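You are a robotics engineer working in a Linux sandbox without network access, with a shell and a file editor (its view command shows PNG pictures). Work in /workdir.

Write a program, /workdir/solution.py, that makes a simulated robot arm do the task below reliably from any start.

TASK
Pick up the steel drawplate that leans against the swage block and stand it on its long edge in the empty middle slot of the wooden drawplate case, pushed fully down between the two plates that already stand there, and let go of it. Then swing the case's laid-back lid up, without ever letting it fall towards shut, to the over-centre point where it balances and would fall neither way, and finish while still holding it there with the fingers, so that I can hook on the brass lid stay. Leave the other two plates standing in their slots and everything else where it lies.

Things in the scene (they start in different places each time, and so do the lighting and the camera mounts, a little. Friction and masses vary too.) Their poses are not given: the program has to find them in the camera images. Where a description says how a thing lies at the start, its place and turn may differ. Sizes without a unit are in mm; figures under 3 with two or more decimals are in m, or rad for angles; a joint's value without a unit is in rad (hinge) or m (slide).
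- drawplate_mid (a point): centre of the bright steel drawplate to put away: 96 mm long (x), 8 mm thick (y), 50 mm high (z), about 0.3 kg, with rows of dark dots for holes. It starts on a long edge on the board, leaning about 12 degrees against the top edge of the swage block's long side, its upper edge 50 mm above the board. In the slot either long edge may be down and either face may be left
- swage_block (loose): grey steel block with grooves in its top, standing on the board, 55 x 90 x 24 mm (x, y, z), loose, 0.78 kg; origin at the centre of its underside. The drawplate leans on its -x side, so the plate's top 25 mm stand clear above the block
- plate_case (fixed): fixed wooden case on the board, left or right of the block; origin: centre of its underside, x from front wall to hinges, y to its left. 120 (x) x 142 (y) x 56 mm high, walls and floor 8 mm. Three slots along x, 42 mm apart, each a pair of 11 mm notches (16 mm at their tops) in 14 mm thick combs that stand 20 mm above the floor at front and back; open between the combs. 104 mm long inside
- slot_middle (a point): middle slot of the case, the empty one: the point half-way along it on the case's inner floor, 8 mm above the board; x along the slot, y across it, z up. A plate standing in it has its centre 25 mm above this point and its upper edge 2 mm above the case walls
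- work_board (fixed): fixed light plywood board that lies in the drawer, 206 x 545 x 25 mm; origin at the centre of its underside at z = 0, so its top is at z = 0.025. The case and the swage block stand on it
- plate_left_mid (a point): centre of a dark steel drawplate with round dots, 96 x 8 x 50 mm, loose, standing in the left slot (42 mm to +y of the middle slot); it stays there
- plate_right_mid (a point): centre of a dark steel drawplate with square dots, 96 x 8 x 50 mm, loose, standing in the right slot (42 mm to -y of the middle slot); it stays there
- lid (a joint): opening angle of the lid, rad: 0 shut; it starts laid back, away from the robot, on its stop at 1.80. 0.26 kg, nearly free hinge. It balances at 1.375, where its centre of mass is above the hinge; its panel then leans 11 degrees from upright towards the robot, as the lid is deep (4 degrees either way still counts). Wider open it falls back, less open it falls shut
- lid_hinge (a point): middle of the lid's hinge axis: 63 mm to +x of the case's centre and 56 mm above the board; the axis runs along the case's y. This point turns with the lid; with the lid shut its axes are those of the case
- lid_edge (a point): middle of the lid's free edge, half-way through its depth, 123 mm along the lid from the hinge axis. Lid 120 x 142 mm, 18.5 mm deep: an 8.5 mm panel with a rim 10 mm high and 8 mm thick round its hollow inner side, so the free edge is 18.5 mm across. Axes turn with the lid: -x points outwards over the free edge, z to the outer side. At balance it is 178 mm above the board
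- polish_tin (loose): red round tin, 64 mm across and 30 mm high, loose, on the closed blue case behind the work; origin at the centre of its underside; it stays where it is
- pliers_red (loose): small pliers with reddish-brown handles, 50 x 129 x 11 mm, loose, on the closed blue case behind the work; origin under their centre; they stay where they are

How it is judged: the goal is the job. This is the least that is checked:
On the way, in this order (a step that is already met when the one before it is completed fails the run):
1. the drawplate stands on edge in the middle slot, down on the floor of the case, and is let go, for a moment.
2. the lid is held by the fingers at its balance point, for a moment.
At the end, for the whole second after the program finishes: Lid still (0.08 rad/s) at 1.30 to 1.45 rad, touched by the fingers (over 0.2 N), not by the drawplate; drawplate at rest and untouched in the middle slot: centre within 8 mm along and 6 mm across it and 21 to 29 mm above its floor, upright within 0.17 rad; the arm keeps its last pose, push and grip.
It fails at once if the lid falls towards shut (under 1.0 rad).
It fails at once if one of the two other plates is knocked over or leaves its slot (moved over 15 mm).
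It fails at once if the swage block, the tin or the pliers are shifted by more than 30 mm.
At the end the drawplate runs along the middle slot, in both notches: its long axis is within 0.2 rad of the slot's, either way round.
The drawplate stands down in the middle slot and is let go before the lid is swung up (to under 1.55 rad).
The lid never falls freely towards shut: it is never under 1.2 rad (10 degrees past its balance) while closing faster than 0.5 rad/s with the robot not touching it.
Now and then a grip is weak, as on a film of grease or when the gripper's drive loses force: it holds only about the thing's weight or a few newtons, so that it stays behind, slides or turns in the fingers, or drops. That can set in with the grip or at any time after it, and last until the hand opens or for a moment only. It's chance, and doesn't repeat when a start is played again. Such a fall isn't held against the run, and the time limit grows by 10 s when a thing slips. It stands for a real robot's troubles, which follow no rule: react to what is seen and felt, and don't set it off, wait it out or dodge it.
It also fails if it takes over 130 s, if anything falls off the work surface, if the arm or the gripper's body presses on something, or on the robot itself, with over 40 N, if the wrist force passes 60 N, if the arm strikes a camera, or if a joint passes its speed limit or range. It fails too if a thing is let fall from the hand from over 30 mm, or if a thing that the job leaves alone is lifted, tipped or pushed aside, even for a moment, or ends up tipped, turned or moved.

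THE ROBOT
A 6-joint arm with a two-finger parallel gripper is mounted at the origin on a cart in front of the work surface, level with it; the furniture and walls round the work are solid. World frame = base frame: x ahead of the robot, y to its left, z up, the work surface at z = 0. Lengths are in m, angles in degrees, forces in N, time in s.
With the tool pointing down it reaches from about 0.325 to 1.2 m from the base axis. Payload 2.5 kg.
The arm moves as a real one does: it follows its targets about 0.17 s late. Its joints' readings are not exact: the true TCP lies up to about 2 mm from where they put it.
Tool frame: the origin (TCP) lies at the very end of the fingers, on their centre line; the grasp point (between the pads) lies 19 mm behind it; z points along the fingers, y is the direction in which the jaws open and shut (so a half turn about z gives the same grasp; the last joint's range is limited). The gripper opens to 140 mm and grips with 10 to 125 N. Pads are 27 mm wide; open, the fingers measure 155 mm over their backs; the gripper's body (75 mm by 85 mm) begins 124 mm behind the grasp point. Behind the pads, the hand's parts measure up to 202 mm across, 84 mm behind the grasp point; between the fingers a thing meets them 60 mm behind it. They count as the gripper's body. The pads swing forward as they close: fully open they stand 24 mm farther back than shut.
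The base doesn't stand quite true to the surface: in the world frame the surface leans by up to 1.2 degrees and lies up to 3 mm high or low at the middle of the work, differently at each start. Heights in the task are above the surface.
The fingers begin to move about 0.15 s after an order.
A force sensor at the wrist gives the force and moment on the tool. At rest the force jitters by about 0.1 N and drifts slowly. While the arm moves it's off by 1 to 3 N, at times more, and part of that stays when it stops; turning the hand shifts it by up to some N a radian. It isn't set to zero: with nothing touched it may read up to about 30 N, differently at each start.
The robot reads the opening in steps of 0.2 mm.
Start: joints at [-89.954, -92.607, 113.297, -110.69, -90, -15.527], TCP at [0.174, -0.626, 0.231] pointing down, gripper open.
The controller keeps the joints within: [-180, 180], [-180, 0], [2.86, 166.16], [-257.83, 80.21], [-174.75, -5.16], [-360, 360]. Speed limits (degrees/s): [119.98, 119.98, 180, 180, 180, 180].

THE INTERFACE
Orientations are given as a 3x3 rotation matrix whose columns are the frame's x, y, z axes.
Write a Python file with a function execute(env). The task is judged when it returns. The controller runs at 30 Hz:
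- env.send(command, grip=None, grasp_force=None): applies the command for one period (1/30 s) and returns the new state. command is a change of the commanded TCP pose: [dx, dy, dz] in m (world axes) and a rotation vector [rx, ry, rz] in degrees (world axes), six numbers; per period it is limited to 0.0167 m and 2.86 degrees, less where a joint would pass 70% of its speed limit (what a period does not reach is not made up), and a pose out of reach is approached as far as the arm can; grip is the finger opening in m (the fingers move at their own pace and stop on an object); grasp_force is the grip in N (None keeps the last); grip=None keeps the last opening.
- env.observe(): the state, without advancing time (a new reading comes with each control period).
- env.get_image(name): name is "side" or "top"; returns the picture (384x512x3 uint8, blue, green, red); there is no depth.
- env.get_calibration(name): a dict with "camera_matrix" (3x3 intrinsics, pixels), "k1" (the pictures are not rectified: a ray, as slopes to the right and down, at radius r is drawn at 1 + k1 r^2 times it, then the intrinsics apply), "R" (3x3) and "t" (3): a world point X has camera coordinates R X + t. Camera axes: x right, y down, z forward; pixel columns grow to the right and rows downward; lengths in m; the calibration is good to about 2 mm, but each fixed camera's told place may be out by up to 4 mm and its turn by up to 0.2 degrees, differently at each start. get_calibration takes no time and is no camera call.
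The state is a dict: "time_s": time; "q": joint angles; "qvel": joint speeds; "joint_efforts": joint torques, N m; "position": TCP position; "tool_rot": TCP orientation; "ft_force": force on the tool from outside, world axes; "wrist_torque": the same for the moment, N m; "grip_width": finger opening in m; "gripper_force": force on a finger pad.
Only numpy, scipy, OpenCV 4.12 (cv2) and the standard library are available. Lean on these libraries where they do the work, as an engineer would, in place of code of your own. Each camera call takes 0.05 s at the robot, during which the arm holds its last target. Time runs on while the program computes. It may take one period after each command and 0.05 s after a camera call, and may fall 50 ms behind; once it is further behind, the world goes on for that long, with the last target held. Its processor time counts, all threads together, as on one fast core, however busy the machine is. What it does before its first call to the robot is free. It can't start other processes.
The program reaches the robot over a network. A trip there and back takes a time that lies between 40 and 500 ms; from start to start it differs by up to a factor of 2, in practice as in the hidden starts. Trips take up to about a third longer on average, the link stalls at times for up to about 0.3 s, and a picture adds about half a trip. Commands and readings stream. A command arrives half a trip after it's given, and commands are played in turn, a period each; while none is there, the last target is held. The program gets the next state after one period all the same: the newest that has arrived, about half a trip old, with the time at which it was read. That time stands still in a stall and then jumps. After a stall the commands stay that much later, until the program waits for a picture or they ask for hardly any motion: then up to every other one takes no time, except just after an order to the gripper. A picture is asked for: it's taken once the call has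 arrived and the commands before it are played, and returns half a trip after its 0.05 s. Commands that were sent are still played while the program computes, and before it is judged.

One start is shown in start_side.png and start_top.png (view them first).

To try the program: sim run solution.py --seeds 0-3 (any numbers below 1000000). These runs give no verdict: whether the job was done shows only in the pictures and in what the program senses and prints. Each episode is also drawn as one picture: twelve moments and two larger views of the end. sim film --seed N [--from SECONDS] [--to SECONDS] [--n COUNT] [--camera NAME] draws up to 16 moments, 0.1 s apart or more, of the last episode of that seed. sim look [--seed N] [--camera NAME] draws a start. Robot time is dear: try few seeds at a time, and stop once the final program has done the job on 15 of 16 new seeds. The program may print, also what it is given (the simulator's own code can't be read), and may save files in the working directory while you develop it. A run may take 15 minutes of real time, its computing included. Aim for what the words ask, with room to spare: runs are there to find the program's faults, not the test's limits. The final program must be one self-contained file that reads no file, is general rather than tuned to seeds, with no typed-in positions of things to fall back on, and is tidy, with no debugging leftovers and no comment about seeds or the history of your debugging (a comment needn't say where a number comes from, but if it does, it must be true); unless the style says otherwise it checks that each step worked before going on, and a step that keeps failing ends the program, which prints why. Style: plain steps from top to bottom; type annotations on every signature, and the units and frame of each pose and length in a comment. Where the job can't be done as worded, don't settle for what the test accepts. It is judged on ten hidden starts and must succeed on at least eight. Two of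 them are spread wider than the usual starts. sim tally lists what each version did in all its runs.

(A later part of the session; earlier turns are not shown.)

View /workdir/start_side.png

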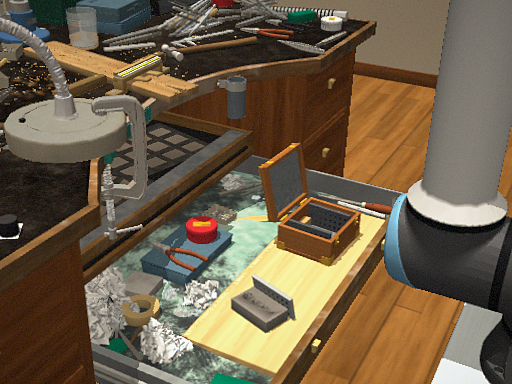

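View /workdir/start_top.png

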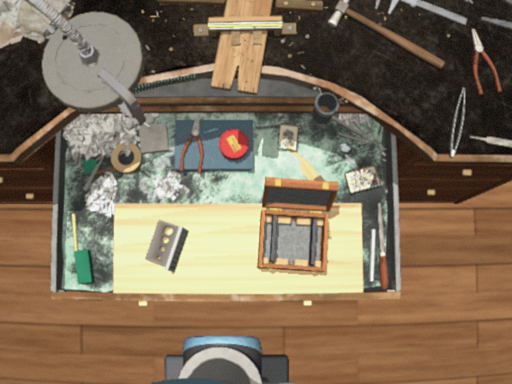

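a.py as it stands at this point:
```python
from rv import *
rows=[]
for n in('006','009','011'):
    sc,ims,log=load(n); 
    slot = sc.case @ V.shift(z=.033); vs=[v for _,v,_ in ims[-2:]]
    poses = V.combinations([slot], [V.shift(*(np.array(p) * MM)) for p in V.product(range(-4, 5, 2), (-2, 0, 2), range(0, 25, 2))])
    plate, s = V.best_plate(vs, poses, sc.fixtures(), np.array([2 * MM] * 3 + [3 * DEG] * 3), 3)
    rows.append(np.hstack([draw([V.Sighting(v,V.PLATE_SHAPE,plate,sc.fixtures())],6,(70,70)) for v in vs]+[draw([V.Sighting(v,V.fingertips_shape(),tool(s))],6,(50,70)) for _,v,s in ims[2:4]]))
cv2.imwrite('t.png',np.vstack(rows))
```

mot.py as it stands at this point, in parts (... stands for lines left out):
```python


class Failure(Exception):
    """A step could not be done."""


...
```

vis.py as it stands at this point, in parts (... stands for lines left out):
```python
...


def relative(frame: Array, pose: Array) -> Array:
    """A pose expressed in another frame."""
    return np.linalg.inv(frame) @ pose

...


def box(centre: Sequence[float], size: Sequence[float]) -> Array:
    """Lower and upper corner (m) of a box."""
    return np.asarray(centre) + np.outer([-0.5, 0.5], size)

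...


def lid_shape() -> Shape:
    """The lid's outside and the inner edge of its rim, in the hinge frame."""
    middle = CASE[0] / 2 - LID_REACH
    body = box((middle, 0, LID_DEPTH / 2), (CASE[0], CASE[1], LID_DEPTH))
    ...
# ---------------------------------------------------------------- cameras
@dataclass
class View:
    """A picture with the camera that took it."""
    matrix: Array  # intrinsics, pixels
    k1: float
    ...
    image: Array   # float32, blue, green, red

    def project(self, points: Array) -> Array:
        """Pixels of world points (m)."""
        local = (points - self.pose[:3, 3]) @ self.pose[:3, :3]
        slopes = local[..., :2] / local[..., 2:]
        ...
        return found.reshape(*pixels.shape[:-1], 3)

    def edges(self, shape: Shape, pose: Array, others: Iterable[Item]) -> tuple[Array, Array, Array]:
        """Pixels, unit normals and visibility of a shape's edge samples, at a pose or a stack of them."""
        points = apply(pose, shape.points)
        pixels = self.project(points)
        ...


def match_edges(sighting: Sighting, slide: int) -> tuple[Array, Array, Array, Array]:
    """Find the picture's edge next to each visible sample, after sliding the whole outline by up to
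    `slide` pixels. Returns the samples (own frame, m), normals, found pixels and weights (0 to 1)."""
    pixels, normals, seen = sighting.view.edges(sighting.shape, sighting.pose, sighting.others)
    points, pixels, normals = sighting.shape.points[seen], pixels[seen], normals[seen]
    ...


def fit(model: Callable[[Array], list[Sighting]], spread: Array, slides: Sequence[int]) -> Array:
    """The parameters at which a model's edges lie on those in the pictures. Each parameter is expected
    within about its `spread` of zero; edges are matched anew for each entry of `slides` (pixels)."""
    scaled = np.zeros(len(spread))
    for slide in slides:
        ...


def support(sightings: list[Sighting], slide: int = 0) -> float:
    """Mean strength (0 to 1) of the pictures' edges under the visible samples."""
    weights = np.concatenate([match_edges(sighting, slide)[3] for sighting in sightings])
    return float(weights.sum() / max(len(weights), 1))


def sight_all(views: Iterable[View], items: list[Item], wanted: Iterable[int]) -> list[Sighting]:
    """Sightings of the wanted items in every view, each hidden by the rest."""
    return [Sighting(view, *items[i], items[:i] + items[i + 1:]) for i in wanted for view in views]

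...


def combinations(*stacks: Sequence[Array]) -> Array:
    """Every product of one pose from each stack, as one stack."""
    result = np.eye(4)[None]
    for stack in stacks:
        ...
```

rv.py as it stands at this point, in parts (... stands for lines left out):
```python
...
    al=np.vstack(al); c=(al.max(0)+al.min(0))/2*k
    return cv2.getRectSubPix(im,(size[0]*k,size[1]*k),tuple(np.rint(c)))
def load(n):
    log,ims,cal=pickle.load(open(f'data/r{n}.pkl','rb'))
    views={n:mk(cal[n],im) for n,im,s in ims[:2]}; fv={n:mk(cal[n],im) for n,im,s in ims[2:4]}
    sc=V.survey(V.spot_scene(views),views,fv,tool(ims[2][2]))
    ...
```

```bash
cd /workdir; cat > solution.py <<'E'
"""Stand the drawplate in the middle slot of its case, then hold the lid at its balance point.

Things are found by fitting wireframe models to the edges in both pictures. The cameras are tied to
the robot by showing them the fingertips. The arm is stiff and its readings come late, so it touches
things only at a creep and with a light grip.

Lengths are in m, angles in rad, forces in N, times in s. A pose is a 4x4 matrix that takes points from
a thing's own frame to the world frame, unless a comment names another frame. A `hold` is the pose of
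the tool in the plate's frame. The steps of the job are in execute(), at the end.
"""
from __future__ import annotations

from dataclasses import dataclass, field, replace
from itertools import product
from operator import itemgetter
from typing import Any, Callable, Iterable, Sequence

import cv2
import numpy as np
from scipy.optimize import least_squares
from scipy.spatial.transform import Rotation

Array = np.ndarray
MM, DEG = 1e-3, np.pi / 180

# ------------------------------------------------------------------ the things (m, rad)
BOARD_TOP = 0.025                        # above the work surface
PLATE = np.array([0.096, 0.008, 0.050])  # size; plate frame: origin at its centre
BLOCK = np.array([0.055, 0.090, 0.024])  # size; block frame: origin under its centre
CASE = np.array([0.120, 0.142, 0.056])   # size; case frame: origin under its centre, on the board
WALL = 0.008                             # thickness of the case's walls and floor and of the lid's rim
COMB_TOP = WALL + 0.020                  # case frame
SLOT_PITCH = 0.042
HINGE = np.array([0.063, 0.0, 0.056])    # case frame
LID_REACH, LID_DEPTH = 0.123, 0.0185     # hinge axis to free edge; across the free edge
LID_OPEN, LID_BALANCE = 1.80, 1.375
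START_LEAN = 12 * DEG

# ------------------------------------------------------------------ the robot (m, N)
RATE = 30.0                              # commands per second
PAD_WIDTH, PAD_THICKNESS = 0.027, 0.007
SHUT_TIPS = (0.0262, 0.013)              # tool x and y size of the shut fingertips, as pictures show them
LIGHT_GRIP, FIRM_GRIP = 10.0, 25.0
JAW_CLEARANCE = 0.016                    # opening beyond a thing's width on the way to grip it
CREEP = 2.2 * MM                         # per second, while feeling for a contact
TOUCH = 2.0                              # change of force that counts as a contact
TRAVEL_HEIGHT = 0.25                     # world z of the TCP, clear of the open lid
MIN_REACH = 0.34                         # of the wrist from the base axis
KEEP_OUT = np.array([[[0.30, -0.5, -0.1], [0.345, 0.5, 0.075]],   # world corners: the drawer's front,
                     [[0.59, -0.9, 0.10], [1.200, 0.9, 0.450]]])  # and the bench above the drawer


class Failure(Exception):
    """A step could not be done."""


# ------------------------------------------------------------------ poses
def shift(x: float = 0.0, y: float = 0.0, z: float = 0.0) -> Array:
    """A translation (m) as a pose."""
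    pose = np.eye(4)
    pose[:3, 3] = x, y, z
    return pose


def turn(x: float = 0.0, y: float = 0.0, z: float = 0.0) -> Array:
    """A rotation vector (rad) as a pose."""
    pose = np.eye(4)
    pose[:3, :3] = cv2.Rodrigues(np.array([x, y, z], float))[0]
    return pose


def nudge(step: Array) -> Array:
    """A translation (m) and a rotation vector (rad), six numbers, as a pose."""
    return shift(*step[:3]) @ turn(*step[3:])


def apply(pose: Array, points: Array) -> Array:
    """Points (N x 3, m) moved by a pose, or by each of a stack of poses."""
    return points @ pose[..., :3, :3].swapaxes(-1, -2) + pose[..., None, :3, 3]


def relative(frame: Array, pose: Array) -> Array:
    """A pose expressed in another frame."""
    return np.linalg.inv(frame) @ pose


def at_height(pose: Array, z: float) -> Array:
    """A pose moved straight up or down to a world height (m)."""
    return shift(z=z - pose[2, 3]) @ pose


def combinations(*stacks: Sequence[Array]) -> Array:
    """Every product of one pose from each stack, as one stack."""
    result = np.eye(4)[None]
    for stack in stacks:
        result = (result[:, None] @ np.array(stack)[None]).reshape(-1, 4, 4)
    return result


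DOWN = turn(x=np.pi)  # the tool pointing down, its jaws along y
HALF_TURNS = [np.eye(4), turn(x=np.pi), turn(y=np.pi), turn(z=np.pi)]  # these leave the plate looking the same


def lid_pose(case: Array, angle: float) -> Array:
    """World pose of the lid's hinge frame at an opening angle (rad)."""
    return case @ shift(*HINGE) @ turn(y=angle)


def over_slot(case: Array, height: float) -> Array:
    """World pose of the plate in line with the middle slot, its lower edge at a height (m, case frame)."""
    return case @ shift(z=height + PLATE[2] / 2)


def leaning_plate(block: Array, along: float) -> Array:
    """World pose of the plate leaning on the block's -x side, offset `along` (m) the block's y axis."""
    foot = -BLOCK[0] / 2 - BLOCK[2] * np.tan(START_LEAN)
    return (block @ shift(foot, along) @ turn(y=START_LEAN) @ shift(-PLATE[1] / 2, 0, PLATE[2] / 2)
            @ turn(z=np.pi / 2))


# ------------------------------------------------------------------ models of the things
@dataclass
class Shape:
    """A thing made of boxes, in its own frame (m)."""
    points: Array               # N x 3 samples along its edges
    tangents: Array             # N x 3 unit directions of those edges
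    solids: Array               # M x 2 x 3 lower and upper corners of the boxes that fill it
    outline_only: bool = False  # whether its edges show only against the background


Item = tuple[Shape, Array]  # a shape and its world pose


def box(centre: Sequence[float], size: Sequence[float]) -> Array:
    """Lower and upper corner (m) of a box."""
    return np.asarray(centre) + np.outer([-0.5, 0.5], size)


def wireframe(outlines: list[Array], solids: list[Array], spacing: float) -> Shape:
    """Sample the edges of the outline boxes at a spacing (m); a box of no height gives a rectangle."""
    samples = []
    for corners, axis in product(outlines, range(3)):
        low, high = corners[:, axis]
        ticks = [np.unique(corners[:, i]) for i in range(3)]
        ticks[axis] = np.linspace(low, high, int((high - low) / spacing) + 2)[1:-1]
        grid = np.stack(np.meshgrid(*ticks), -1).reshape(-1, 3)
        samples.append(np.c_[grid, np.tile(np.eye(3)[axis], (len(grid), 1))])
    table = np.vstack(samples)
    return Shape(table[:, :3], table[:, 3:], np.array(solids))


def plain_shape(boxes: list[Array], spacing: float) -> Shape:
    """Solid boxes with their edges sampled at a spacing (m)."""
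    return wireframe(boxes, boxes, spacing)


def case_shape() -> Shape:
    """The case with its two plates; only its outside and the inner edge of its rim are looked for."""
    length, width, height = CASE
    solids = [box((0, 0, WALL / 2), (length, width, WALL))]
    for side in (-1, 1):
        solids += [box((side * (length - WALL) / 2, 0, height / 2), (WALL, width, height)),
                   box((0, side * (width - WALL) / 2, height / 2), (length, WALL, height)),
                   box((0, side * SLOT_PITCH, WALL + PLATE[2] / 2), PLATE)]
    opening = box((0, 0, height), (length - 2 * WALL, width - 2 * WALL, 0))
    return wireframe([box((0, 0, height / 2), CASE), opening], solids, 7 * MM)


def lid_shape() -> Shape:
    """The lid's outside and the inner edge of its rim, in the hinge frame."""
    middle = CASE[0] / 2 - LID_REACH
    body = box((middle, 0, LID_DEPTH / 2), (CASE[0], CASE[1], LID_DEPTH))
    hollow = box((middle, 0, 0), (CASE[0] - 2 * WALL, CASE[1] - 2 * WALL, 0))
    return wireframe([body, hollow], [body], 7 * MM)


def fingertips_shape() -> Shape:
    """The ends of the shut, black fingers, in the tool frame."""
    tips, fingers = box((0, 0, -0.014), (*SHUT_TIPS, 0.028)), box((0, 0, -0.035), (*SHUT_TIPS, 0.070))
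    return replace(wireframe([tips], [fingers], 1.5 * MM), outline_only=True)


def pad_setback(opening: float) -> float:
    """How far (m) the fingertips stand behind the TCP at an opening (m): they swing on 100 mm links."""
    return 0.1 - float(np.sqrt(0.1 ** 2 - (opening / 2 - 0.005) ** 2))


def hand_shape(opening: float) -> Shape:
    """Fingers, linkage, gripper body and wrist at an opening (m), in the tool frame."""
    back = pad_setback(opening)
    boxes = [box((0, 0, -0.110), (0.040, 0.128 + 0.53 * opening, 0.080)),
             box((0, 0, -0.190), (0.075, 0.120, 0.100)),
             box((0, 0, -0.330), (0.120, 0.120, 0.180))]
    for side, (thickness, depth) in product((-1, 1), ((PAD_THICKNESS, 0.0175), (2 * PAD_THICKNESS, 0.0525))):
        boxes.append(box((0, side * (opening + thickness) / 2, -back - depth), (PAD_WIDTH, thickness, 0.035)))
    return plain_shape(boxes, 5 * MM)


def plate_faces() -> tuple[Array, Array]:
    """Samples (m, plate frame) on the plate's four long faces, and each one's normal times its area (m2)."""
    length, thickness, height = PLATE
    points, areas = [], []
    for x, side in product(np.linspace(-0.42, 0.42, 6) * length, (-1, 1)):
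        points += [(x, side * thickness / 2, z * height) for z in (-0.375, -0.125, 0.125, 0.375)]
        points += [(x, 0, side * height / 2)]
        areas += [(0, side * length * height / 24, 0)] * 4 + [(0, 0, side * length * thickness / 6)]
    return np.array(points), np.array(areas)


CASE_SHAPE, LID_SHAPE, FINGERTIPS = case_shape(), lid_shape(), fingertips_shape()
BLOCK_SHAPE = plain_shape([box((0, 0, BLOCK[2] / 2), BLOCK)], 5 * MM)
PLATE_SHAPE = plain_shape([box((0, 0, 0), PLATE)], 4 * MM)
PLATE_SKETCH = plain_shape([box((0, 0, 0), PLATE)], 14 * MM)
FACE_POINTS, FACE_AREAS = plate_faces()


@dataclass
class Scene:
    """World poses of the things as they were at the start, and of the cameras by name."""
    case: Array
    block: Array
    plate: Array
    cameras: dict[str, Array]

    def fixtures(self) -> list[Item]:
        """The things that stay where they are while the plate is handled."""
        return [(CASE_SHAPE, self.case), (LID_SHAPE, lid_pose(self.case, LID_OPEN)), (BLOCK_SHAPE, self.block)]


# ------------------------------------------------------------------ cameras
def crosses(points: Array, eye: Array, solids: Array, or_behind: bool = False) -> Array:
    """Whether the ray from each point to the eye passes through a box, or, if asked, has one behind it.
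    All are in one frame (m)."""
    inverse = np.moveaxis(1 / (eye - points + 1e-9), -1, 0).astype(np.float32, order="C")
    start = np.moveaxis(points + 0 * eye, -1, 0).astype(np.float32, order="C")
    blocked = np.zeros(start.shape[1:], bool)
    for corners in (solids + np.array([[0.2], [-0.2]]) * MM).astype(np.float32):
        a, b = (corners.reshape(2, 3, *[1] * blocked.ndim) - start) * inverse
        enter, leave = np.minimum(a, b).max(0), np.maximum(a, b).min(0)
        blocked |= (enter < leave) & ((leave > 0) | or_behind)
    return blocked


@dataclass
class View:
    """A picture with the camera that took it."""
    matrix: Array  # intrinsics, pixels
    k1: float
    pose: Array    # world pose of the camera
    image: Array   # float32 blue, green, red, or a map of the same size

    def project(self, points: Array) -> Array:
        """Pixels of world points (m)."""
        local = (points - self.pose[:3, 3]) @ self.pose[:3, :3]
        slopes = local[..., :2] / local[..., 2:]
        slopes = slopes * (1 + self.k1 * (slopes ** 2).sum(-1, keepdims=True))
        return slopes * self.matrix[[0, 1], [0, 1]] + self.matrix[:2, 2]

    def sample(self, pixels: Array) -> Array:
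        """The image's interpolated values at a two-dimensional array of pixels."""
        return cv2.remap(self.image, pixels.astype(np.float32), None, cv2.INTER_LINEAR,
                         borderMode=cv2.BORDER_REPLICATE)

    def unblocked(self, points: Array, others: Iterable[Item]) -> Array:
        """Whether world points (m) are seen past the other things."""
        seen = np.ones(points.shape[:-1], bool)
        for shape, pose in others:
            back = np.linalg.inv(pose)
            seen &= ~crosses(apply(back, points), apply(back, self.pose[None, :3, 3]), shape.solids)
        return seen

    def edges(self, shape: Shape, pose: Array, others: Iterable[Item]) -> tuple[Array, Array, Array]:
        """Pixels, unit normals and visibility of a shape's edge samples, at a pose or a stack of them."""
        points = apply(pose, shape.points)
        pixels = self.project(points)
        along = self.project(apply(pose, shape.points + MM * shape.tangents)) - pixels
        normals = along[..., ::-1] * [1, -1] / np.linalg.norm(along, axis=-1, keepdims=True)
        eye = apply(np.linalg.inv(pose), self.pose[None, :3, 3])
        in_front = ~crosses(shape.points, eye, shape.solids, shape.outline_only)
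        return pixels, normals, in_front & self.unblocked(points, others)


# ------------------------------------------------------------------ fitting models to pictures
PROFILE_STEP = 0.5    # pixels between the samples across an edge
EDGE_CONTRAST = 15.0  # change of colour per pixel that makes an edge of half strength
EDGE_NOISE = 0.7      # pixels; larger misses count for less and less
SEEN = 0.42           # least support at which a thing counts as seen


@dataclass
class Sighting:
    """A shape at a world pose that is looked for in a view, with the things that may hide it."""
    view: View
    shape: Shape
    pose: Array
    others: list[Item] = field(default_factory=list)


def match_edges(sighting: Sighting, slide: int) -> tuple[Array, Array, Array, Array]:
    """Find the picture's edge next to each visible sample, after sliding the whole outline by up to
    `slide` pixels. Returns the samples (m, own frame), normals, found pixels and weights (0 to 1)."""
    pixels, normals, seen = sighting.view.edges(sighting.shape, sighting.pose, sighting.others)
    points, pixels, normals = sighting.shape.points[seen], pixels[seen], normals[seen]
    if not seen.any():
        return points, normals, pixels, np.zeros(0)

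    # The change of colour across each sample's edge.
    half = int((1.5 * slide + 3) / PROFILE_STEP)
    offsets = PROFILE_STEP * np.arange(-half - 1, half + 2)
    across = pixels[:, None] + offsets[:, None] * normals[:, None]
    along = (normals[:, ::-1] * [1, -1])[:, None]
    profile = np.mean([sighting.view.sample(across + k * along) for k in (-1, 0, 1)], axis=0)
    slope = np.sqrt(((profile[:, 2:] - profile[:, :-2]) ** 2).mean(-1))
    strength = slope / (slope + EDGE_CONTRAST)
    offsets, rows = offsets[1:-1], np.arange(len(points))

    # The slide that puts most samples on edges.
    ticks = np.arange(-slide, slide + 0.1, PROFILE_STEP)
    expected = np.stack(np.meshgrid(ticks, ticks), -1).reshape(-1, 2) @ normals.T
    totals = strength[rows, np.rint(expected / PROFILE_STEP).astype(int) + half].sum(1)
    expected = expected[totals.argmax()]

    # The best peak near there, to a fraction of a pixel.
    is_peak = np.pad((slope[:, 1:-1] >= slope[:, :-2]) & (slope[:, 1:-1] > slope[:, 2:]), ((0, 0), (1, 1)))
    merit = is_peak * strength * np.exp(-0.5 * ((offsets - expected[:, None]) / 1.2) ** 2)
    best = merit.argmax(1).clip(1, len(offsets) - 2)
    before, peak, after = (slope[rows, best + k] for k in (-1, 0, 1))
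    fraction = (0.5 * (after - before) / np.maximum(2 * peak - before - after, 1e-6)).clip(-1, 1)
    found = pixels + (offsets[best] + PROFILE_STEP * fraction)[:, None] * normals
    return points, normals, found, merit[rows, best]


def support(sightings: list[Sighting], slide: int = 0) -> float:
    """Mean strength (0 to 1) of the pictures' edges under the visible samples."""
    weights = np.concatenate([match_edges(sighting, slide)[3] for sighting in sightings])
    return float(weights.sum() / max(len(weights), 1))


def fit(model: Callable[[Array], list[Sighting]], spread: Array, slides: Sequence[int]) -> Array:
    """The parameters at which a model's edges lie on those in the pictures. Each parameter is expected
    within about its `spread` of zero; edges are matched anew for each entry of `slides` (pixels)."""
    def residuals(guess: Array, matches: list[tuple[Array, Array, Array, Array]]) -> Array:
        parts = [guess]
        for sighting, (points, normals, found, weight) in zip(model(guess * spread), matches):
            miss = ((sighting.view.project(apply(sighting.pose, points)) - found) * normals).sum(1)
            parts.append(weight * np.arcsinh(2 * miss / EDGE_NOISE) / 2)
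        return np.concatenate(parts)

    scaled = np.zeros(len(spread))
    for slide in slides:
        matched = [match_edges(sighting, slide) for sighting in model(scaled * spread)]
        scaled = least_squares(residuals, scaled, args=(matched,), max_nfev=8, ftol=1e-3).x
    return scaled * spread


def sight_all(views: list[View], items: list[Item], wanted: Iterable[int]) -> list[Sighting]:
    """Sightings of the wanted items in every view, each hidden by the rest."""
    return [Sighting(view, *items[i], items[:i] + items[i + 1:]) for i in wanted for view in views]


# ------------------------------------------------------------------ finding the things at the start
MAP_STEP = 2 * MM
MAP_X = np.arange(0.25, 0.75, MAP_STEP)  # the part of the world that is searched (m)
MAP_Y = np.arange(-0.45, 0.45, MAP_STEP)


def plan_view(top: View, height: float) -> tuple[Array, Array]:
    """World points (m) of a level grid at a world height (m), and the view's values there."""
    grid = np.stack(np.meshgrid(MAP_X, MAP_Y, [height], indexing="ij"), -1)[:, :, 0]
    return grid, top.sample(top.project(grid))


def tints(colours: Array) -> tuple[Array, Array]:
    """Redness and yellowness of colours as shares of their brightness, which shadows hardly change."""
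    blue, green, red = np.moveaxis(colours / (colours.sum(-1, keepdims=True) + 20), -1, 0)
    return red - green, np.minimum(red, green) - blue


def find_rectangles(feature: Array, allowed: Array, bands: list[tuple[Array, float]], yaws: Array) -> list[Array]:
    """World poses on the board at the three places where a plan view best matches nested rectangles.
    Each band is its outer size (m) and its weight in the match, from the inside out."""
    ticks = MAP_STEP * np.arange(-55, 56)
    x, y = np.meshgrid(ticks, ticks, indexing="ij")
    layers = []
    for yaw in yaws:
        u, v = abs(x * np.cos(yaw) + y * np.sin(yaw)), abs(y * np.cos(yaw) - x * np.sin(yaw))
        kernel, taken = np.zeros(x.shape, np.float32), np.zeros(x.shape, bool)
        for size, weight in bands:
            band = (u < size[0] / 2) & (v < size[1] / 2) & ~taken
            kernel[band] = weight / band.sum()
            taken |= band
        layers.append(cv2.filter2D(feature, -1, kernel))
    score, poses = np.where(allowed, np.max(layers, axis=0), -np.inf), []
    for _ in range(3):
        i, j = np.unravel_index(score.argmax(), score.shape)
        yaw = yaws[np.argmax([layer[i, j] for layer in layers])]
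        poses.append(shift(MAP_X[i], MAP_Y[j], BOARD_TOP) @ turn(z=yaw))
        score[max(i - 20, 0):i + 20, max(j - 20, 0):j + 20] = -np.inf
    return poses


def spot_case(top: View) -> Array:
    """Rough world pose of the case, from the red-brown ring of its rim; its hinges are on the far side."""
    redness = tints(plan_view(top, BOARD_TOP + CASE[2])[1])[0].clip(0, 0.15)
    size = CASE[:2]
    bands = [(size - 4 * WALL, -0.3), (size - 2 * WALL, -0.3), (size, 1.0), (size + 2 * WALL, -0.4)]
    poses = find_rectangles(redness, np.ones(redness.shape, bool), bands, np.arange(-45, 46, 2.5) * DEG)
    return poses[np.argmax([support([Sighting(top, CASE_SHAPE, pose)], slide=2) for pose in poses])]


def spot_grey_patches(top: View, case: Array) -> list[Array]:
    """World poses, but for a half turn, of grey patches on the yellow board that may be block and plate."""
    grid, colours = plan_view(top, BOARD_TOP + BLOCK[2])
    redness, yellowness = tints(colours)
    feature = yellowness.clip(0.02, 0.07)
    feature[redness > 0.12] = 0.035  # brown wood is neither board nor steel
    beside_case = abs(apply(np.linalg.inv(case), grid)[..., 1]) > (CASE[1] + BLOCK[0]) / 2
    allowed = beside_case & (abs(grid[..., 0] - case[0, 3]) < 0.14)
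    size = BLOCK[:2] + [0.014, 0.002]
    return find_rectangles(feature, allowed, [(size, -1.0), (size + 0.024, 1.0)], np.arange(0, 180, 4) * DEG)


def fit_block(views: dict[str, View], case: Array, rough: Array) -> tuple[float, Scene]:
    """Fit the block, with the plate leaning on it, from a rough world pose. Returns support and scene."""
    def scene_at(p: Array) -> Scene:
        block = rough @ shift(*p[:3]) @ turn(z=p[3])
        cameras = {"side": views["side"].pose @ shift(p[5], p[6]), "top": views["top"].pose}
        return Scene(case, block, leaning_plate(block, p[4]), cameras)

    def model(p: Array) -> list[Sighting]:
        scene = scene_at(p)
        return sight_all(corrected(views, scene), scene.fixtures() + [(PLATE_SHAPE, scene.plate)], [2, 3])

    best = fit(model, np.array([8 * MM, 8 * MM, 2 * MM, 5 * DEG, 5 * MM, 5 * MM, 5 * MM]), (6, 3, 1))
    return support(model(best)), scene_at(best)


def corrected(views: dict[str, View], scene: Scene) -> list[View]:
    """The views with their cameras where the scene has them."""
    return [replace(view, pose=scene.cameras[name]) for name, view in views.items()]


def spot_scene(views: dict[str, View]) -> Scene:
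    """A first estimate of the scene, good to some millimetres."""
    case = spot_case(views["top"])
    options = [fit_block(views, case, patch @ turn(z=flip) @ shift(0.007))
               for patch, flip in product(spot_grey_patches(views["top"], case), (0, np.pi))]
    return max(options, key=itemgetter(0))[1]


def fit_scene(views: dict[str, View], finger_views: dict[str, View], tool: Array) -> tuple[Scene, float]:
    """Fit the things, the board's lean and both cameras' errors together. The fingertips, seen at a known
    world pose of the tool, tie all to the robot. Returns the scene and its weakest support."""
    rough = spot_scene(views)
    block_by_case, plate_by_block = relative(rough.case, rough.block), relative(rough.block, rough.plate)
    block_by_case[2, 3] = 0
    spread = np.array(([2.5 * MM] * 3 + [0.1 * DEG] * 3) * 2             # 0-11: the cameras
                      + [10 * MM, 10 * MM, 5 * MM, DEG, DEG, 5 * DEG]    # 12-17: the case, and so the board
                      + [10 * MM, 10 * MM, 5 * DEG]                      # 18-20: the block on the board
                      + [5 * MM, MM, 0.3 * MM, 2 * DEG, 0.1 * DEG, DEG]  # 21-26: the plate at the block
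                      + [0.5 * DEG])                                     # 27: the lid on its stop

    def scene_at(p: Array) -> Scene:
        case = rough.case @ nudge(p[12:18])
        block = case @ block_by_case @ shift(p[18], p[19]) @ turn(z=p[20])
        cameras = {"side": views["side"].pose @ nudge(p[0:6]), "top": views["top"].pose @ nudge(p[6:12])}
        return Scene(case, block, block @ plate_by_block @ nudge(p[21:27]), cameras)

    def model(p: Array) -> list[Sighting]:
        scene = scene_at(p)
        items = [(CASE_SHAPE, scene.case), (LID_SHAPE, lid_pose(scene.case, LID_OPEN + p[27])),
                 (BLOCK_SHAPE, scene.block), (PLATE_SHAPE, scene.plate)]
        return (sight_all(corrected(views, scene), items, range(4))
                + [Sighting(view, FINGERTIPS, tool) for view in corrected(finger_views, scene)])

    best = fit(model, spread, (6, 2, 0, 0))
    seen = model(best)
    groups = seen[0:4], seen[4:8], seen[8:9], seen[9:10]  # case and lid, block and plate, fingertips twice
    return scene_at(best), min(support(group) for group in groups)


# ------------------------------------------------------------------ finding the plate once it has moved
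def edge_scores(views: list[View], poses: Array, others: list[Item]) -> Array:
    """For a stack of world poses of the plate, how well (0 to 1) its edges lie on edges in the views."""
    total, count = np.zeros(len(poses)), np.zeros(len(poses))
    for view in views:
        pixels, normals, seen = view.edges(PLATE_SKETCH, poses, others)
        slope = np.sqrt(((view.sample(pixels + normals) - view.sample(pixels - normals)) ** 2).mean(-1)) / 2
        total += (seen * slope / (slope + EDGE_CONTRAST)).sum(1)
        count += seen.sum(1)
    return total / (count + 5)


def area_scores(maps: list[View], poses: Array, others: list[Item]) -> Array:
    """For a stack of world poses of the plate, the sum of the maps over its faces as they are seen, in
    units of one large face."""
    points, areas = apply(poses, FACE_POINTS), FACE_AREAS @ poses[:, :3, :3].swapaxes(1, 2)
    total = np.zeros(len(poses))
    for view in maps:
        to_eye = view.pose[:3, 3] - points
        shown = ((areas * to_eye).sum(-1) / np.linalg.norm(to_eye, axis=-1)).clip(0)
        total += (shown * view.unblocked(points, others) * view.sample(view.project(points))).sum(1)
    return total / (PLATE[0] * PLATE[2])


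def refine_plate(views: list[View], pose: Array, others: list[Item], spread: Array) -> tuple[float, Array]:
    """Fit the plate near a world pose, free by `spread` (m, rad; plate frame). Returns support and pose."""
    def model(p: Array) -> list[Sighting]:
        return [Sighting(view, PLATE_SHAPE, pose @ nudge(p), others) for view in views]

    best = fit(model, spread, (1, 0))
    return support(model(best)), pose @ nudge(best)


def best_distinct(poses: Array, scores: Array, count: int) -> Array:
    """The best of a stack of poses of the plate, leaving out those that are close to a better one."""
    corners, scores, chosen = apply(poses, box((0, 0, 0), PLATE)), scores.copy(), []
    for _ in range(count):
        chosen.append(scores.argmax())
        scores[np.linalg.norm(corners - corners[chosen[-1]], axis=-1).max(1) < 4 * MM] = -np.inf
    return poses[chosen]


def plate_map(now: View, before: View, scene: Scene) -> View:
    """Where in a view the plate may be: 1 on new grey, a little under 0 on old grey, -1 on colour."""
    redness, yellowness = tints(now.image)
    fresh = (cv2.GaussianBlur(cv2.absdiff(now.image, before.image), (3, 3), 0).max(-1) > 16).astype(np.uint8)
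    old_place = np.rint(now.project(apply(scene.plate, PLATE_SHAPE.points))).astype(np.int32)
    cv2.fillConvexPoly(fresh, cv2.convexHull(old_place), 1)
    grey = (redness < 0.05) & (yellowness < 0.04)
    return replace(now, image=np.where(grey, np.where(fresh, 1, -0.3), -1).astype(np.float32))


def resting_poses(top_map: View, scene: Scene) -> Array:
    """World poses in which the plate could rest at the largest patches of a map of the top view."""
    grid, values = plan_view(top_map, scene.case[2, 3] + COMB_TOP)
    near = abs(grid[..., 0] - scene.case[0, 3]) < 0.2
    patches = cv2.morphologyEx(((values > 0.3) & near).astype(np.uint8), cv2.MORPH_OPEN, np.ones((2, 2)))
    _, labels, stats, _ = cv2.connectedComponentsWithStats(patches)
    sizes, poses = stats[1:, cv2.CC_STAT_AREA], [over_slot(scene.case, WALL)]
    eye = relative(scene.case, top_map.pose)[:3, 3]
    for label in np.argsort(-sizes)[:3]:
        if sizes[label] < max(40, sizes.max() / 4):
            break
        patch = apply(np.linalg.inv(scene.case), grid[labels == label + 1])  # case frame, as are the rest
        (x, y), (length, width), angle = cv2.minAreaRect(patch[:, :2].astype(np.float32))
        yaw, centre = angle * DEG + (0 if length > width else np.pi / 2), np.array([x, y, patch[0, 2]])
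        levels = (WALL, COMB_TOP, WALL + PLATE[2]) if abs(y) < CASE[1] / 2 else (0, BLOCK[2])
        for level, pitch, roll in product(levels, range(-28, 29, 14), range(-90, 90, 10)):
            attitude = turn(z=yaw) @ turn(y=pitch * DEG) @ turn(x=roll * DEG)
            height = level + abs(attitude[2, :3]) @ PLATE / 2
            on_ray = centre + (eye - centre) * (height - centre[2]) / (eye[2] - centre[2])
            poses.append(scene.case @ shift(*on_ray) @ attitude)
    return np.array(poses)


def find_plate(views: dict[str, View], start_views: dict[str, View], scene: Scene) -> tuple[float, Array]:
    """Find the plate wherever it rests, by what has changed since the start. Returns support and world pose."""
    maps = {name: plate_map(view, start_views[name], scene) for name, view in views.items()}
    pictures, others = list(views.values()), scene.fixtures()

    def scores(stack: Array) -> Array:
        return edge_scores(pictures, stack, others) + 0.4 * area_scores(list(maps.values()), stack, others)

    poses, random = resting_poses(maps["top"], scene), np.random.default_rng(0)
    for scale, keep in ((1.0, 30), (0.6, 20), (0.35, 10)):
        steps = scale * random.normal(size=(900 // keep, 6)) * ([5 * MM] * 3 + [8 * DEG, 4 * DEG, 4 * DEG])
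        poses = combinations(best_distinct(poses, scores(poses), keep), [np.eye(4)] + [nudge(s) for s in steps])
    spread = np.array([2 * MM] * 3 + [4 * DEG] * 3)
    fits = [refine_plate(pictures, pose, others, spread) for pose in best_distinct(poses, scores(poses), 6)]
    return fits[scores(np.array([pose for _, pose in fits])).argmax()]


def is_seated(scene: Scene, plate: Array) -> bool:
    """Whether the plate, at a world pose, stands upright on the floor of the middle slot."""
    error = relative(over_slot(scene.case, WALL), plate)
    placed = (abs(error[:3, 3]) < [8 * MM, 4 * MM, 3 * MM]).all()
    return bool(placed and abs(error[0, 0]) > np.cos(0.1) and abs(error[2, 2]) > np.cos(0.14))


# ------------------------------------------------------------------ the robot
class Robot:
    """The arm, the gripper and the cameras."""

    def __init__(self, env: Any) -> None:
        self.env = env
        self.state = env.observe()
        self.home = self.target = self.tool()  # world poses of the tool: at the start, and as last commanded
        self.cameras: dict[str, Array] = {}    # corrected world poses, once they are known

    def tool(self) -> Array:
        """World pose of the tool as last read."""
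        pose = shift(*self.state["position"])
        pose[:3, :3] = self.state["tool_rot"]
        return pose

    def holds(self, width: float) -> bool:
        """Whether something of a width (m) is between the fingers."""
        return abs(self.state["grip_width"] - width) < 3.5 * MM

    def look(self, name: str) -> View:
        """Take a picture."""
        told = self.env.get_calibration(name)
        world_to_camera = shift(*told["t"])
        world_to_camera[:3, :3] = told["R"]
        pose = self.cameras.get(name, np.linalg.inv(world_to_camera))
        return View(np.array(told["camera_matrix"]), told["k1"], pose, self.env.get_image(name).astype(np.float32))

    def look_both(self) -> dict[str, View]:
        """Take a picture with each camera."""
        return {name: self.look(name) for name in ("side", "top")}

    def step(self, pose: Array, opening: float | None = None, force: float | None = None) -> None:
        """Command a world pose of the tool, and perhaps an opening (m) and a grip (N), for one period."""
        spin = Rotation.from_matrix(pose[:3, :3] @ self.target[:3, :3].T).as_rotvec(degrees=True)
        self.state = self.env.send(np.r_[pose[:3, 3] - self.target[:3, 3], spin], opening, force)
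        self.target = pose

    def move(self, goal: Array, speed: float = 0.25, stop: Callable[[], bool] | None = None) -> bool:
        """Go straight to a world pose at a mean speed (m/s) or less. Returns False if `stop` ended it."""
        start = self.target
        travel = goal[:3, 3] - start[:3, 3]
        spin = Rotation.from_matrix(goal[:3, :3] @ start[:3, :3].T).as_rotvec()
        distance = np.linalg.norm(travel)
        duration = max(distance / speed, 2 * np.sqrt(distance), np.linalg.norm(spin) / (40 * DEG))
        for share in eased(duration):
            pose = turn(*(share * spin)) @ start
            pose[:3, 3] = start[:3, 3] + share * travel
            self.step(pose)
            if stop is not None and stop():
                return False
        return True

    def travel(self, goal: Array) -> None:
        """Go to a world pose by way of the travel height: straight up, across, straight down."""
        self.move(at_height(self.target, max(TRAVEL_HEIGHT, self.target[2, 3])))
        self.move(at_height(goal, max(TRAVEL_HEIGHT, goal[2, 3])))
        self.move(goal)

    def settle(self) -> Array:
        """Wait until the arm rests at its target, or as near as a contact lets it. Returns the wrist
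        force (N, world axes)."""
        forces = []
        for tick in range(int(5 * RATE)):
            self.step(self.target)
            error = np.linalg.norm(self.state["position"] - self.target[:3, 3])
            if error < (0.6 * MM if tick < 1.2 * RATE else 5 * MM) and abs(self.state["qvel"]).max() < 0.6:
                forces.append(self.state["ft_force"])
            if len(forces) == 8:
                return np.mean(forces[4:], axis=0)
        raise Failure("the arm does not come to rest at its target")

    def ease_off(self, direction: Array) -> None:
        """Take back the motion along a world direction that was commanded but is not yet in the readings."""
        ahead = (self.target[:3, 3] - self.state["position"]) @ direction
        self.move(shift(*(-ahead * direction)) @ self.target)

    def creep(self, direction: Array, distance: float, width: float) -> Array | None:
        """Creep up to a distance (m) along a world direction, holding something of a width (m), until it
        touches. Returns the contact force (N, world axes), or None if nothing was felt or it was lost."""
        rest = self.settle()
        for _ in range(int(distance / CREEP * RATE)):
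            read_at = self.state["time_s"]
            self.step(shift(*(direction * CREEP / RATE)) @ self.target)
            while self.state["time_s"] == read_at:  # no new reading: do not go on blind
                self.step(self.target)
            if not self.holds(width):
                break
            if np.linalg.norm(self.state["ft_force"] - rest) > TOUCH:
                self.step(shift(*(direction * ((self.state["position"] - self.target[:3, 3]) @ direction))) @ self.target)
                return self.settle() - rest
        self.settle()
        return None

    def grip(self, opening: float, force: float = LIGHT_GRIP) -> None:
        """Move the fingers to an opening (m) with a grip (N) and wait until they stop."""
        before, readings = self.state["grip_width"], {}
        self.step(self.target, opening, force)
        for _ in range(int(2.5 * RATE)):
            self.step(self.target)
            readings[self.state["time_s"]] = self.state["grip_width"]
            last = list(readings.values())[-6:]
            answered = abs(last[0] - before) > MM or abs(last[0] - opening) < MM
            if len(last) == 6 and answered and np.ptp(last) < 0.3 * MM:
                break


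def eased(duration: float) -> Array:
    """Shares of a motion, one for each period of a duration (s), that start and end gently."""
    u = np.linspace(0, 1, int(duration * RATE) + 2)[1:]
    return u * u * (3 - 2 * u)


# ------------------------------------------------------------------ choosing grasps
APPROACH = 0.028  # m along the tool's axis, from where the hand moves in on a grasp


@dataclass
class Grasp:
    """A way to hold the plate."""
    plate: Array  # world pose of the plate, in the one of its half turns that `hold` refers to
    hold: Array   # pose of the tool in the plate's frame
    width: float  # between the pads (m)


def is_clear(scene: Scene, tool: Array, width: float) -> bool:
    """Whether the hand can come down to a world pose, and shut and open on a width (m) there, untouched."""
    start = tool @ shift(z=-APPROACH)
    column = [at_height(start, z) for z in np.arange(start[2, 3], TRAVEL_HEIGHT, 0.02)]
    poses = np.array([tool, tool @ shift(z=-APPROACH / 2)] + column)
    points = np.vstack([apply(tool, hand_shape(width).points),
                        apply(poses, hand_shape(width + JAW_CLEARANCE).points).reshape(-1, 3)])
    wrist = (tool @ shift(z=-0.35))[:2, 3]
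    if np.linalg.norm(wrist) < MIN_REACH or apply(np.linalg.inv(scene.case), points)[:, 2].min() < MM:
        return False
    for solids, pose in [(shape.solids, pose) for shape, pose in scene.fixtures()] + [(KEEP_OUT, np.eye(4))]:
        local = apply(np.linalg.inv(pose), points)
        if any(((local > low - 1.5 * MM) & (local < high + 1.5 * MM)).all(1).any() for low, high in solids):
            return False
    return True


def first_clear(scene: Scene, plate: Array, holds: list[Array], width: float) -> Grasp | None:
    """The first of the holds that the hand can reach from above, with the plate at a world pose."""
    for hold, half_turn in product(holds, HALF_TURNS):
        tool = plate @ half_turn @ hold
        if -tool[2, 2] > np.cos(52 * DEG) and is_clear(scene, tool, width):
            # A half turn of the tool gives the same grasp: take the one nearer to the wrist's usual turn.
            if tool[0, 0] - tool[1, 1] < 0:
                hold = hold @ turn(z=np.pi)
            return Grasp(plate @ half_turn, hold, width)
    return None


def edge_grasp(scene: Scene, plate: Array) -> Grasp | None:
    """A grasp over the plate's upper long edge, which is the one for putting it in the slot."""
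    holds = [shift(z=PLATE[2] / 2 - depth) @ DOWN for depth in (0.018, 0.015, 0.011)]
    grasp = first_clear(scene, plate, holds, PLATE[1])
    return grasp and Grasp(grasp.plate @ grasp.hold @ DOWN @ shift(z=-grasp.hold[2, 3]),
                           shift(z=grasp.hold[2, 3]) @ DOWN, PLATE[1])


def end_grasp(scene: Scene, plate: Array) -> Grasp | None:
    """A slanted grasp on the ends of a lying plate, a corner of each pad at the middle of an end, so that
    slanting the hand the other way stands the plate up."""
    holds = [shift(y=-1.3 * MM) @ turn(x=slant * DEG) @ turn(z=np.pi / 2) @ DOWN
             @ shift(-PAD_WIDTH / 2, 0, pad_setback(PLATE[0])) for slant in (-45, -60)]
    return first_clear(scene, plate, [hold @ shift(PAD_WIDTH) for hold in holds], PLATE[0])


def side_grasp(scene: Scene, plate: Array) -> Grasp | None:
    """A grasp on the long edges of a lying plate, for moving it to where its ends can be reached."""
    hold = shift(y=-1.3 * MM) @ turn(x=-np.pi / 2) @ DOWN @ shift(z=pad_setback(PLATE[2]))
    return first_clear(scene, plate, [hold], PLATE[2])


def free_place(scene: Scene, grasp: Grasp, upright: bool) -> Array | None:
    """World pose of the tool that sets the plate down, upright or lying, on the board between the case
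    and the block or else where it is now, as far as can be from both."""
    here, block = (relative(scene.case, pose)[:3, 3] * [1, 1, 0] for pose in (grasp.plate, scene.block))
    spots = [share * block for share in np.arange(0.3, 1.0, 0.05)] + [here]  # case frame
    gaps = [min(abs(spot[1]) - CASE[1] / 2, np.linalg.norm(spot - block) - BLOCK[0] / 2) for spot in spots]
    rest = shift(z=PLATE[2] / 2) if upright else shift(z=PLATE[1] / 2) @ turn(x=np.pi / 2)
    now = grasp.plate @ grasp.hold
    for index in np.argsort(gaps)[::-1]:
        if gaps[index] < (0.015 if upright else 0.035):
            break
        tools = [scene.case @ shift(*spots[index]) @ turn(z=yaw) @ rest @ grasp.hold for yaw in (0, np.pi)]
        for tool in tools if tools[0][:3, 1] @ now[:3, 1] > 0 else tools[::-1]:
            if is_clear(scene, tool, grasp.width):
                return tool
    return None


# ------------------------------------------------------------------ the steps
def survey(robot: Robot) -> tuple[Scene, dict[str, View]]:
    """Find the things and the cameras in the robot's frame. Returns the scene and the start's pictures."""
    robot.step(robot.target, 0.0, LIGHT_GRIP)
    views = robot.look_both()
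    for x, aside, z in ((0.41, -0.05, 0.26), (0.39, -0.10, 0.28), (0.43, -0.02, 0.25)):  # world, m
        # Leaning away from the robot, the hand shows the top camera both sides of its fingertips.
        robot.move(shift(x, views["top"].pose[1, 3] + aside, z) @ turn(y=32 * DEG) @ DOWN)
        robot.settle()
        scene, weakest = fit_scene(views, robot.look_both(), robot.tool())
        if weakest > SEEN:
            robot.cameras = scene.cameras
            return scene, views
    raise Failure("the case, the block, the plate or the fingertips cannot be made out in the pictures")


def see_hold(robot: Robot, scene: Scene, hold: Array) -> Array:
    """The hold on the plate's upper edge as the side camera sees it: the plate may have slid or turned."""
    side, tool = robot.look("side"), robot.tool()
    others = scene.fixtures() + [(hand_shape(PLATE[1]), tool)]
    slides = product(np.arange(-6, 7, 2) * MM, np.arange(-18, 9, 2) * MM)
    poses = combinations([tool @ DOWN], [turn(y=pitch * DEG) for pitch in range(-24, 25, 3)],
                         [shift(x, 0, z - hold[2, 3]) for x, z in slides])
    spread = np.array([3 * MM, 0, 3 * MM, 0, 3 * DEG, 0])
    likely = best_distinct(poses, edge_scores([side], poses, others), 4)
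    strength, plate = max((refine_plate([side], pose, others, spread) for pose in likely), key=itemgetter(0))
    if strength < SEEN:
        return hold
    # A small turn is noise, and following a large one would lay the hand against the lid.
    seen = relative(plate, tool)
    if 3 * DEG < abs(seen[0, 2]) < 15 * DEG:
        return seen
    return DOWN @ shift(*-relative(tool, plate)[:3, 3])


def pick_up(robot: Robot, scene: Scene, grasp: Grasp) -> bool:
    """Grip the plate and lift it a little, gripping afresh if it stays behind. Returns whether it is held."""
    tool, opening = grasp.plate @ grasp.hold, grasp.width + JAW_CLEARANCE
    by_edge = grasp.width == PLATE[1]
    robot.step(robot.target, opening, LIGHT_GRIP)
    robot.travel(tool @ shift(z=-APPROACH))
    for _ in range(3):
        robot.move(tool, 0.025)
        empty = robot.settle()
        robot.grip(0.0, LIGHT_GRIP if by_edge else FIRM_GRIP)
        if not robot.holds(grasp.width):
            break
        robot.move(tool @ shift(z=-6 * MM) if by_edge else shift(z=6 * MM) @ tool, 0.02)
        weight = empty[2] - robot.settle()[2]
        if not robot.holds(grasp.width):
            break
        if weight > 2.0 or (by_edge and see_hold(robot, scene, grasp.hold)[2, 3] < grasp.hold[2, 3] + 2 * MM):
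            return True
        print("The plate stayed behind; gripping it again.")
        robot.grip(opening)
    return False


def carry_to_slot(robot: Robot, scene: Scene, hold: Array) -> None:
    """Bring the plate over the middle slot from the side, past the lid, and high enough to clear the
    walls even if it slides down in the fingers."""
    height = CASE[2] + 0.024  # of the plate's lower edge, case frame
    hover = over_slot(scene.case, height) @ hold
    robot.move(at_height(robot.target, max(hover[2, 3], robot.target[2, 3])), 0.12)
    aside = relative(scene.case, robot.target)[1, 3]
    if abs(aside) > 0.1:
        robot.move(over_slot(scene.case, height) @ shift(-0.008, np.sign(aside) * 0.1) @ hold, 0.15)
    robot.move(hover, 0.15)
    robot.settle()


def push_into_slot(robot: Robot, scene: Scene, hold: Array) -> None:
    """Lower the plate until it is felt on the floor of the slot; if it catches, go up and correct."""
    down, across, aside = -scene.case[:3, 2], scene.case[:3, 1], 0.0  # world axes; m along the case's y

    def disturbed() -> bool:
        return np.linalg.norm(robot.state["ft_force"] - free) > 2 * TOUCH or not robot.holds(PLATE[1])

    hold = see_hold(robot, scene, hold)
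    for _ in range(3):
        robot.move(over_slot(scene.case, CASE[2] + 4 * MM) @ shift(y=aside) @ hold, 0.04)
        free = robot.settle()
        if not robot.holds(PLATE[1]):
            return
        if robot.move(over_slot(scene.case, COMB_TOP + 3 * MM) @ shift(y=aside) @ hold, 0.02, disturbed):
            force = robot.creep(down, COMB_TOP, PLATE[1])
        else:
            force = robot.state["ft_force"] - free
            robot.ease_off(down)
            robot.settle()
        if force is None or not robot.holds(PLATE[1]) or is_down(scene, robot.tool(), hold):
            return
        hold = see_hold(robot, scene, hold)
        if is_down(scene, robot.tool(), hold):
            return
        print("The plate caught on the way down; trying again.")
        if abs(force @ across) > 1.0:
            aside += 1.5 * MM * np.sign(force @ across)


def is_down(scene: Scene, tool: Array, hold: Array) -> bool:
    """Whether the held plate is at the height of the case's floor, with the tool at a world pose."""
    return relative(over_slot(scene.case, WALL), tool @ np.linalg.inv(hold))[2, 3] < 4 * MM


def set_down(robot: Robot, scene: Scene, grasp: Grasp, tool: Array) -> None:
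    """Carry the plate to a world pose of the tool and lower it until it is felt on the board."""
    robot.move(at_height(robot.target, TRAVEL_HEIGHT))
    robot.move(at_height(tool, TRAVEL_HEIGHT))
    robot.settle()
    if robot.holds(grasp.width):
        robot.move(shift(z=0.03) @ tool, 0.15)
        robot.move(shift(z=6 * MM) @ tool, 0.03)
        robot.creep(-scene.case[:3, 2], 10 * MM, grasp.width)


def let_go(robot: Robot, width: float) -> None:
    """Open the fingers from a width (m), draw them back and go home, out of the cameras' way."""
    robot.grip(width + JAW_CLEARANCE)
    robot.move(robot.target @ shift(z=-APPROACH), 0.06)
    robot.travel(robot.home)
    robot.settle()


def handle_plate(robot: Robot, scene: Scene, plate: Array) -> None:
    """From the plate's world pose, put it in the slot; if it lies flat, bring it a step nearer to that."""
    grasp = edge_grasp(scene, plate)
    if grasp is not None:
        if pick_up(robot, scene, grasp):
            carry_to_slot(robot, scene, grasp.hold)
            if robot.holds(grasp.width):
                push_into_slot(robot, scene, grasp.hold)
        let_go(robot, grasp.width)
        return
    for grasp, upright in ((end_grasp(scene, plate), True), (side_grasp(scene, plate), False)):
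        place = None if grasp is None else free_place(scene, grasp, upright)
        if place is not None:
            print("The plate has fallen over; " + ("standing it up." if upright else "moving it into the open."))
            if pick_up(robot, scene, grasp):
                set_down(robot, scene, grasp, place)
            let_go(robot, grasp.width)
            return
    raise Failure("the plate lies where the fingers cannot get at it")


def look_for_plate(robot: Robot, scene: Scene, start_views: dict[str, View]) -> Array:
    """World pose of the plate, seen with the arm at home."""
    for _ in range(2):
        strength, plate = find_plate(robot.look_both(), start_views, scene)
        if strength > SEEN:
            return plate
    raise Failure("the plate cannot be found in the pictures")


def lid_grasp(case: Array, angle: float) -> Array:
    """World pose of the tool on the lid's free edge at an opening angle (rad). The hand keeps the slant of
    the balanced lid, away from the bench, and the rim rolls between the pads."""
    rim = lid_pose(case, angle) @ shift(WALL / 2 - LID_REACH, 0, LID_DEPTH / 2)
    tool = lid_pose(case, LID_BALANCE - np.pi / 2) @ turn(z=-np.pi / 2) @ DOWN
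    tool[:3, 3] = rim[:3, 3]
    return tool @ shift(z=0.015)


def grip_lid(robot: Robot, scene: Scene) -> None:
    """Take the laid-back lid by its free edge."""
    tool, opening = lid_grasp(scene.case, LID_OPEN), LID_DEPTH + JAW_CLEARANCE
    robot.step(robot.target, opening, LIGHT_GRIP)
    robot.travel(tool @ shift(z=-0.05))
    for _ in range(3):
        robot.move(tool @ shift(z=-APPROACH))
        robot.settle()
        robot.move(tool, 0.025)
        robot.settle()
        robot.grip(0.0)
        if robot.holds(LID_DEPTH):
            return
        robot.grip(opening)
    raise Failure("the fingers do not get hold of the lid")


def balance_lid(robot: Robot, scene: Scene) -> None:
    """Swing the held lid to its balance point, check its angle in the side view and keep it there."""
    def model(p: Array) -> list[Sighting]:
        others = [(CASE_SHAPE, scene.case), (hand_shape(LID_DEPTH), robot.tool())]
        return [Sighting(side, LID_SHAPE, lid_pose(scene.case, LID_BALANCE + p[0]), others)]

    angle, goal = LID_OPEN, LID_BALANCE  # of the hand's place on its arc
    for _ in range(3):
        for share in eased(0.5 + 7 * abs(goal - angle)):
            robot.step(lid_grasp(scene.case, angle + share * (goal - angle)))
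        robot.settle()
        if not robot.holds(LID_DEPTH):
            raise Failure("the lid has slipped out of the fingers")
        side = robot.look("side")
        error = fit(model, np.array([0.1]), (5, 1, 0))
        if abs(error[0]) < 0.03 or support(model(error)) < SEEN:
            print(f"Done: the plate is in its slot and the lid is held at {LID_BALANCE + error[0]:.3f} rad.")
            return
        angle, goal = goal, goal - float(error[0].clip(-0.03, 0.03))
    raise Failure("the lid does not come to its balance point")


def execute(env: Any) -> None:
    """Do the job."""
    cv2.setNumThreads(1)
    robot = Robot(env)
    try:
        scene, start_views = survey(robot)
        plate = scene.plate
        for _ in range(5):
            handle_plate(robot, scene, plate)
            plate = look_for_plate(robot, scene, start_views)
            if is_seated(scene, plate):
                break
        else:
            raise Failure("the plate does not end up in its slot")
        grip_lid(robot, scene)
        balance_lid(robot, scene)
    except Failure as failure:
        print(f"Stopped: {failure}.")
E
cat > rv.py <<'E'
import pickle,cv2,numpy as np,sys,time
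import solution as V
np.set_printoptions(precision=2,suppress=True,linewidth=200)
MM,DEG=V.MM,V.DEG
def mk(c,im,pose=None):
    T=np.eye(4);T[:3,:3]=c['R'];T[:3,3]=c['t']
    return V.View(c['camera_matrix'],c['k1'],np.linalg.inv(T) if pose is None else pose,im.astype(np.float32))
def tool(s):
    T=np.eye(4);T[:3,:3]=s['tool_rot'];T[:3,3]=s['position'];return T
def draw(ss,k=4,size=(110,110),dots=True):
    v=ss[0].view; im=cv2.resize(v.image.astype(np.uint8),None,fx=k,fy=k,interpolation=cv2.INTER_CUBIC); al=[]
    for s in ss:
        px,n,seen=s.view.edges(s.shape,s.pose,s.others); al.append(px)
        if dots:
          for p in px[seen]: cv2.circle(im,tuple(np.rint(((p+.5)*k-.5)*4).astype(int)),4,(255,0,255),-1,cv2.LINE_AA,2)
    al=np.vstack(al); c=(al.max(0)+al.min(0))/2*k
    return cv2.getRectSubPix(im,(size[0]*k,size[1]*k),tuple(np.rint(c)))
def load(n):
    log,ims,cal=pickle.load(open(f'data/r{n}.pkl','rb'))
    views={n:mk(cal[n],im) for n,im,s in ims[:2]}; fv={n:mk(cal[n],im) for n,im,s in ims[2:4]}
    sc,w=V.fit_scene(views,fv,tool(ims[2][2]))
    return sc,[(n,mk(cal[n],im,sc.cameras[n]),s) for n,im,s in ims],log
def desc(sc,p):
    d=V.relative(sc.case,p); return f"{d[:3,3]*1e3} ax{d[:3,0]} up{np.degrees(np.arccos(min(1,abs(d[2,2])))):.0f}"
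E
cat > a.py <<'E'
from rv import *
for n in ['001']+[f'{i:03d}' for i in range(4,12)]:
    sc,ims,log=load(n); t=time.process_time()
    s,p=V.find_plate({n:v for n,v,_ in ims[-2:]},{n:v for n,v,_ in ims[:2]},sc); t1=time.process_time()
    g=V.edge_grasp(sc,sc.plate); t2=time.process_time()
    print(n,f'{t1-t:.2f} {t2-t1:.2f} {s:.2f}',desc(sc,p),V.is_seated(sc,p),g.hold[2,3],(g.plate@g.hold)[:3,0],g.plate[:3,0],g.plate[2,2])
# geometry of the recovery grasps on a flat plate
flat=sc.case@V.shift(0,-.13,.004)@V.turn(x=np.pi/2)
for f,up in((V.end_grasp,True),(V.side_grasp,False)):
    g=f(sc,flat); print(f.__name__,g and V.relative(sc.case,g.plate@g.hold))
    if g:
        P=V.apply(V.relative(sc.case,g.plate@g.hold),V.hand_shape(g.width).points); print(P[P[:,2].argmin()]*1e3)
        t=V.free_place(sc,g,up); print(t if t is None else V.relative(sc.case,t))
E
OMP_NUM_THREADS=1 python3 a.py
```

```text
001 0.35 0.01 0.75 [ 1.39  0.37 28.07] ax[ 1.    0.05 -0.01] up81 False 0.007000000000000003 [ 1.   -0.01 -0.02] [ 1.   -0.01 -0.02] 0.9821020201880837
004 0.37 0.01 0.73 [ 0.88 -1.28 33.19] ax[-1.    0.    0.01] up3 True 0.007000000000000003 [ 1.   -0.08 -0.01] [ 1.   -0.08 -0.01] 0.9741434696975607
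005 0.37 0.01 0.67 [ 2.98  3.71 33.63] ax[1.   0.   0.03] up9 False 0.007000000000000003 [ 0.84 -0.55 -0.01] [ 0.84 -0.55 -0.01] 0.9851686010394696
006 0.39 0.01 0.75 [-5.48  1.05 33.26] ax[ 1. -0. -0.] up4 True 0.007000000000000003 [ 1.    0.09 -0.01] [ 1.    0.09 -0.01] 0.9800591876050821
007 0.35 0.01 0.70 [-8.13  1.29 33.45] ax[1. 0. 0.] up1 False 0.007000000000000003 [ 1.   -0.04  0.01] [ 1.   -0.04  0.01] 0.9837518158778218
008 0.32 0.01 0.71 [-0.24 -2.15 32.96] ax[ 1. -0. -0.] up5 True 0.007000000000000003 [ 0.98  0.22 -0.01] [ 0.98  0.22 -0.01] 0.9791169080306994
009 0.35 0.01 0.76 [ 0.07 -0.08 32.58] ax[ 1.   -0.03 -0.02] up1 True 0.007000000000000003 [ 0.86  0.51 -0.02] [ 0.86  0.51 -0.02] 0.9830985308202637
010 0.36 0.01 0.71 [-0.21 -0.1  33.29] ax[1. 0. 0.] up0 True 0.007000000000000003 [ 1.   -0.   -0.01] [ 1.   -0.   -0.01] 0.9772033512125006
011 0.31 0.01 0.67 [  9.74 -15.35  19.06] ax[ 0.97 -0.03  0.23] up80 False 0.007000000000000003 [ 0.99 -0.14  0.01] [ 0.99 -0.14  0.01] 0.9763975387343827
end_grasp None
side_grasp [[ 1.   -0.    0.   -0.  ]
 [ 0.   -1.   -0.   -0.13]
 [-0.    0.   -1.    0.  ]
 [ 0.    0.    0.    1.  ]]
[ -9.  -98.    2.7]
[[ 1.   -0.    0.   -0.  ]
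 [ 0.   -1.   -0.   -0.13]
 [-0.    0.   -1.    0.  ]
 [ 0.    0.    0.    1.  ]]
```

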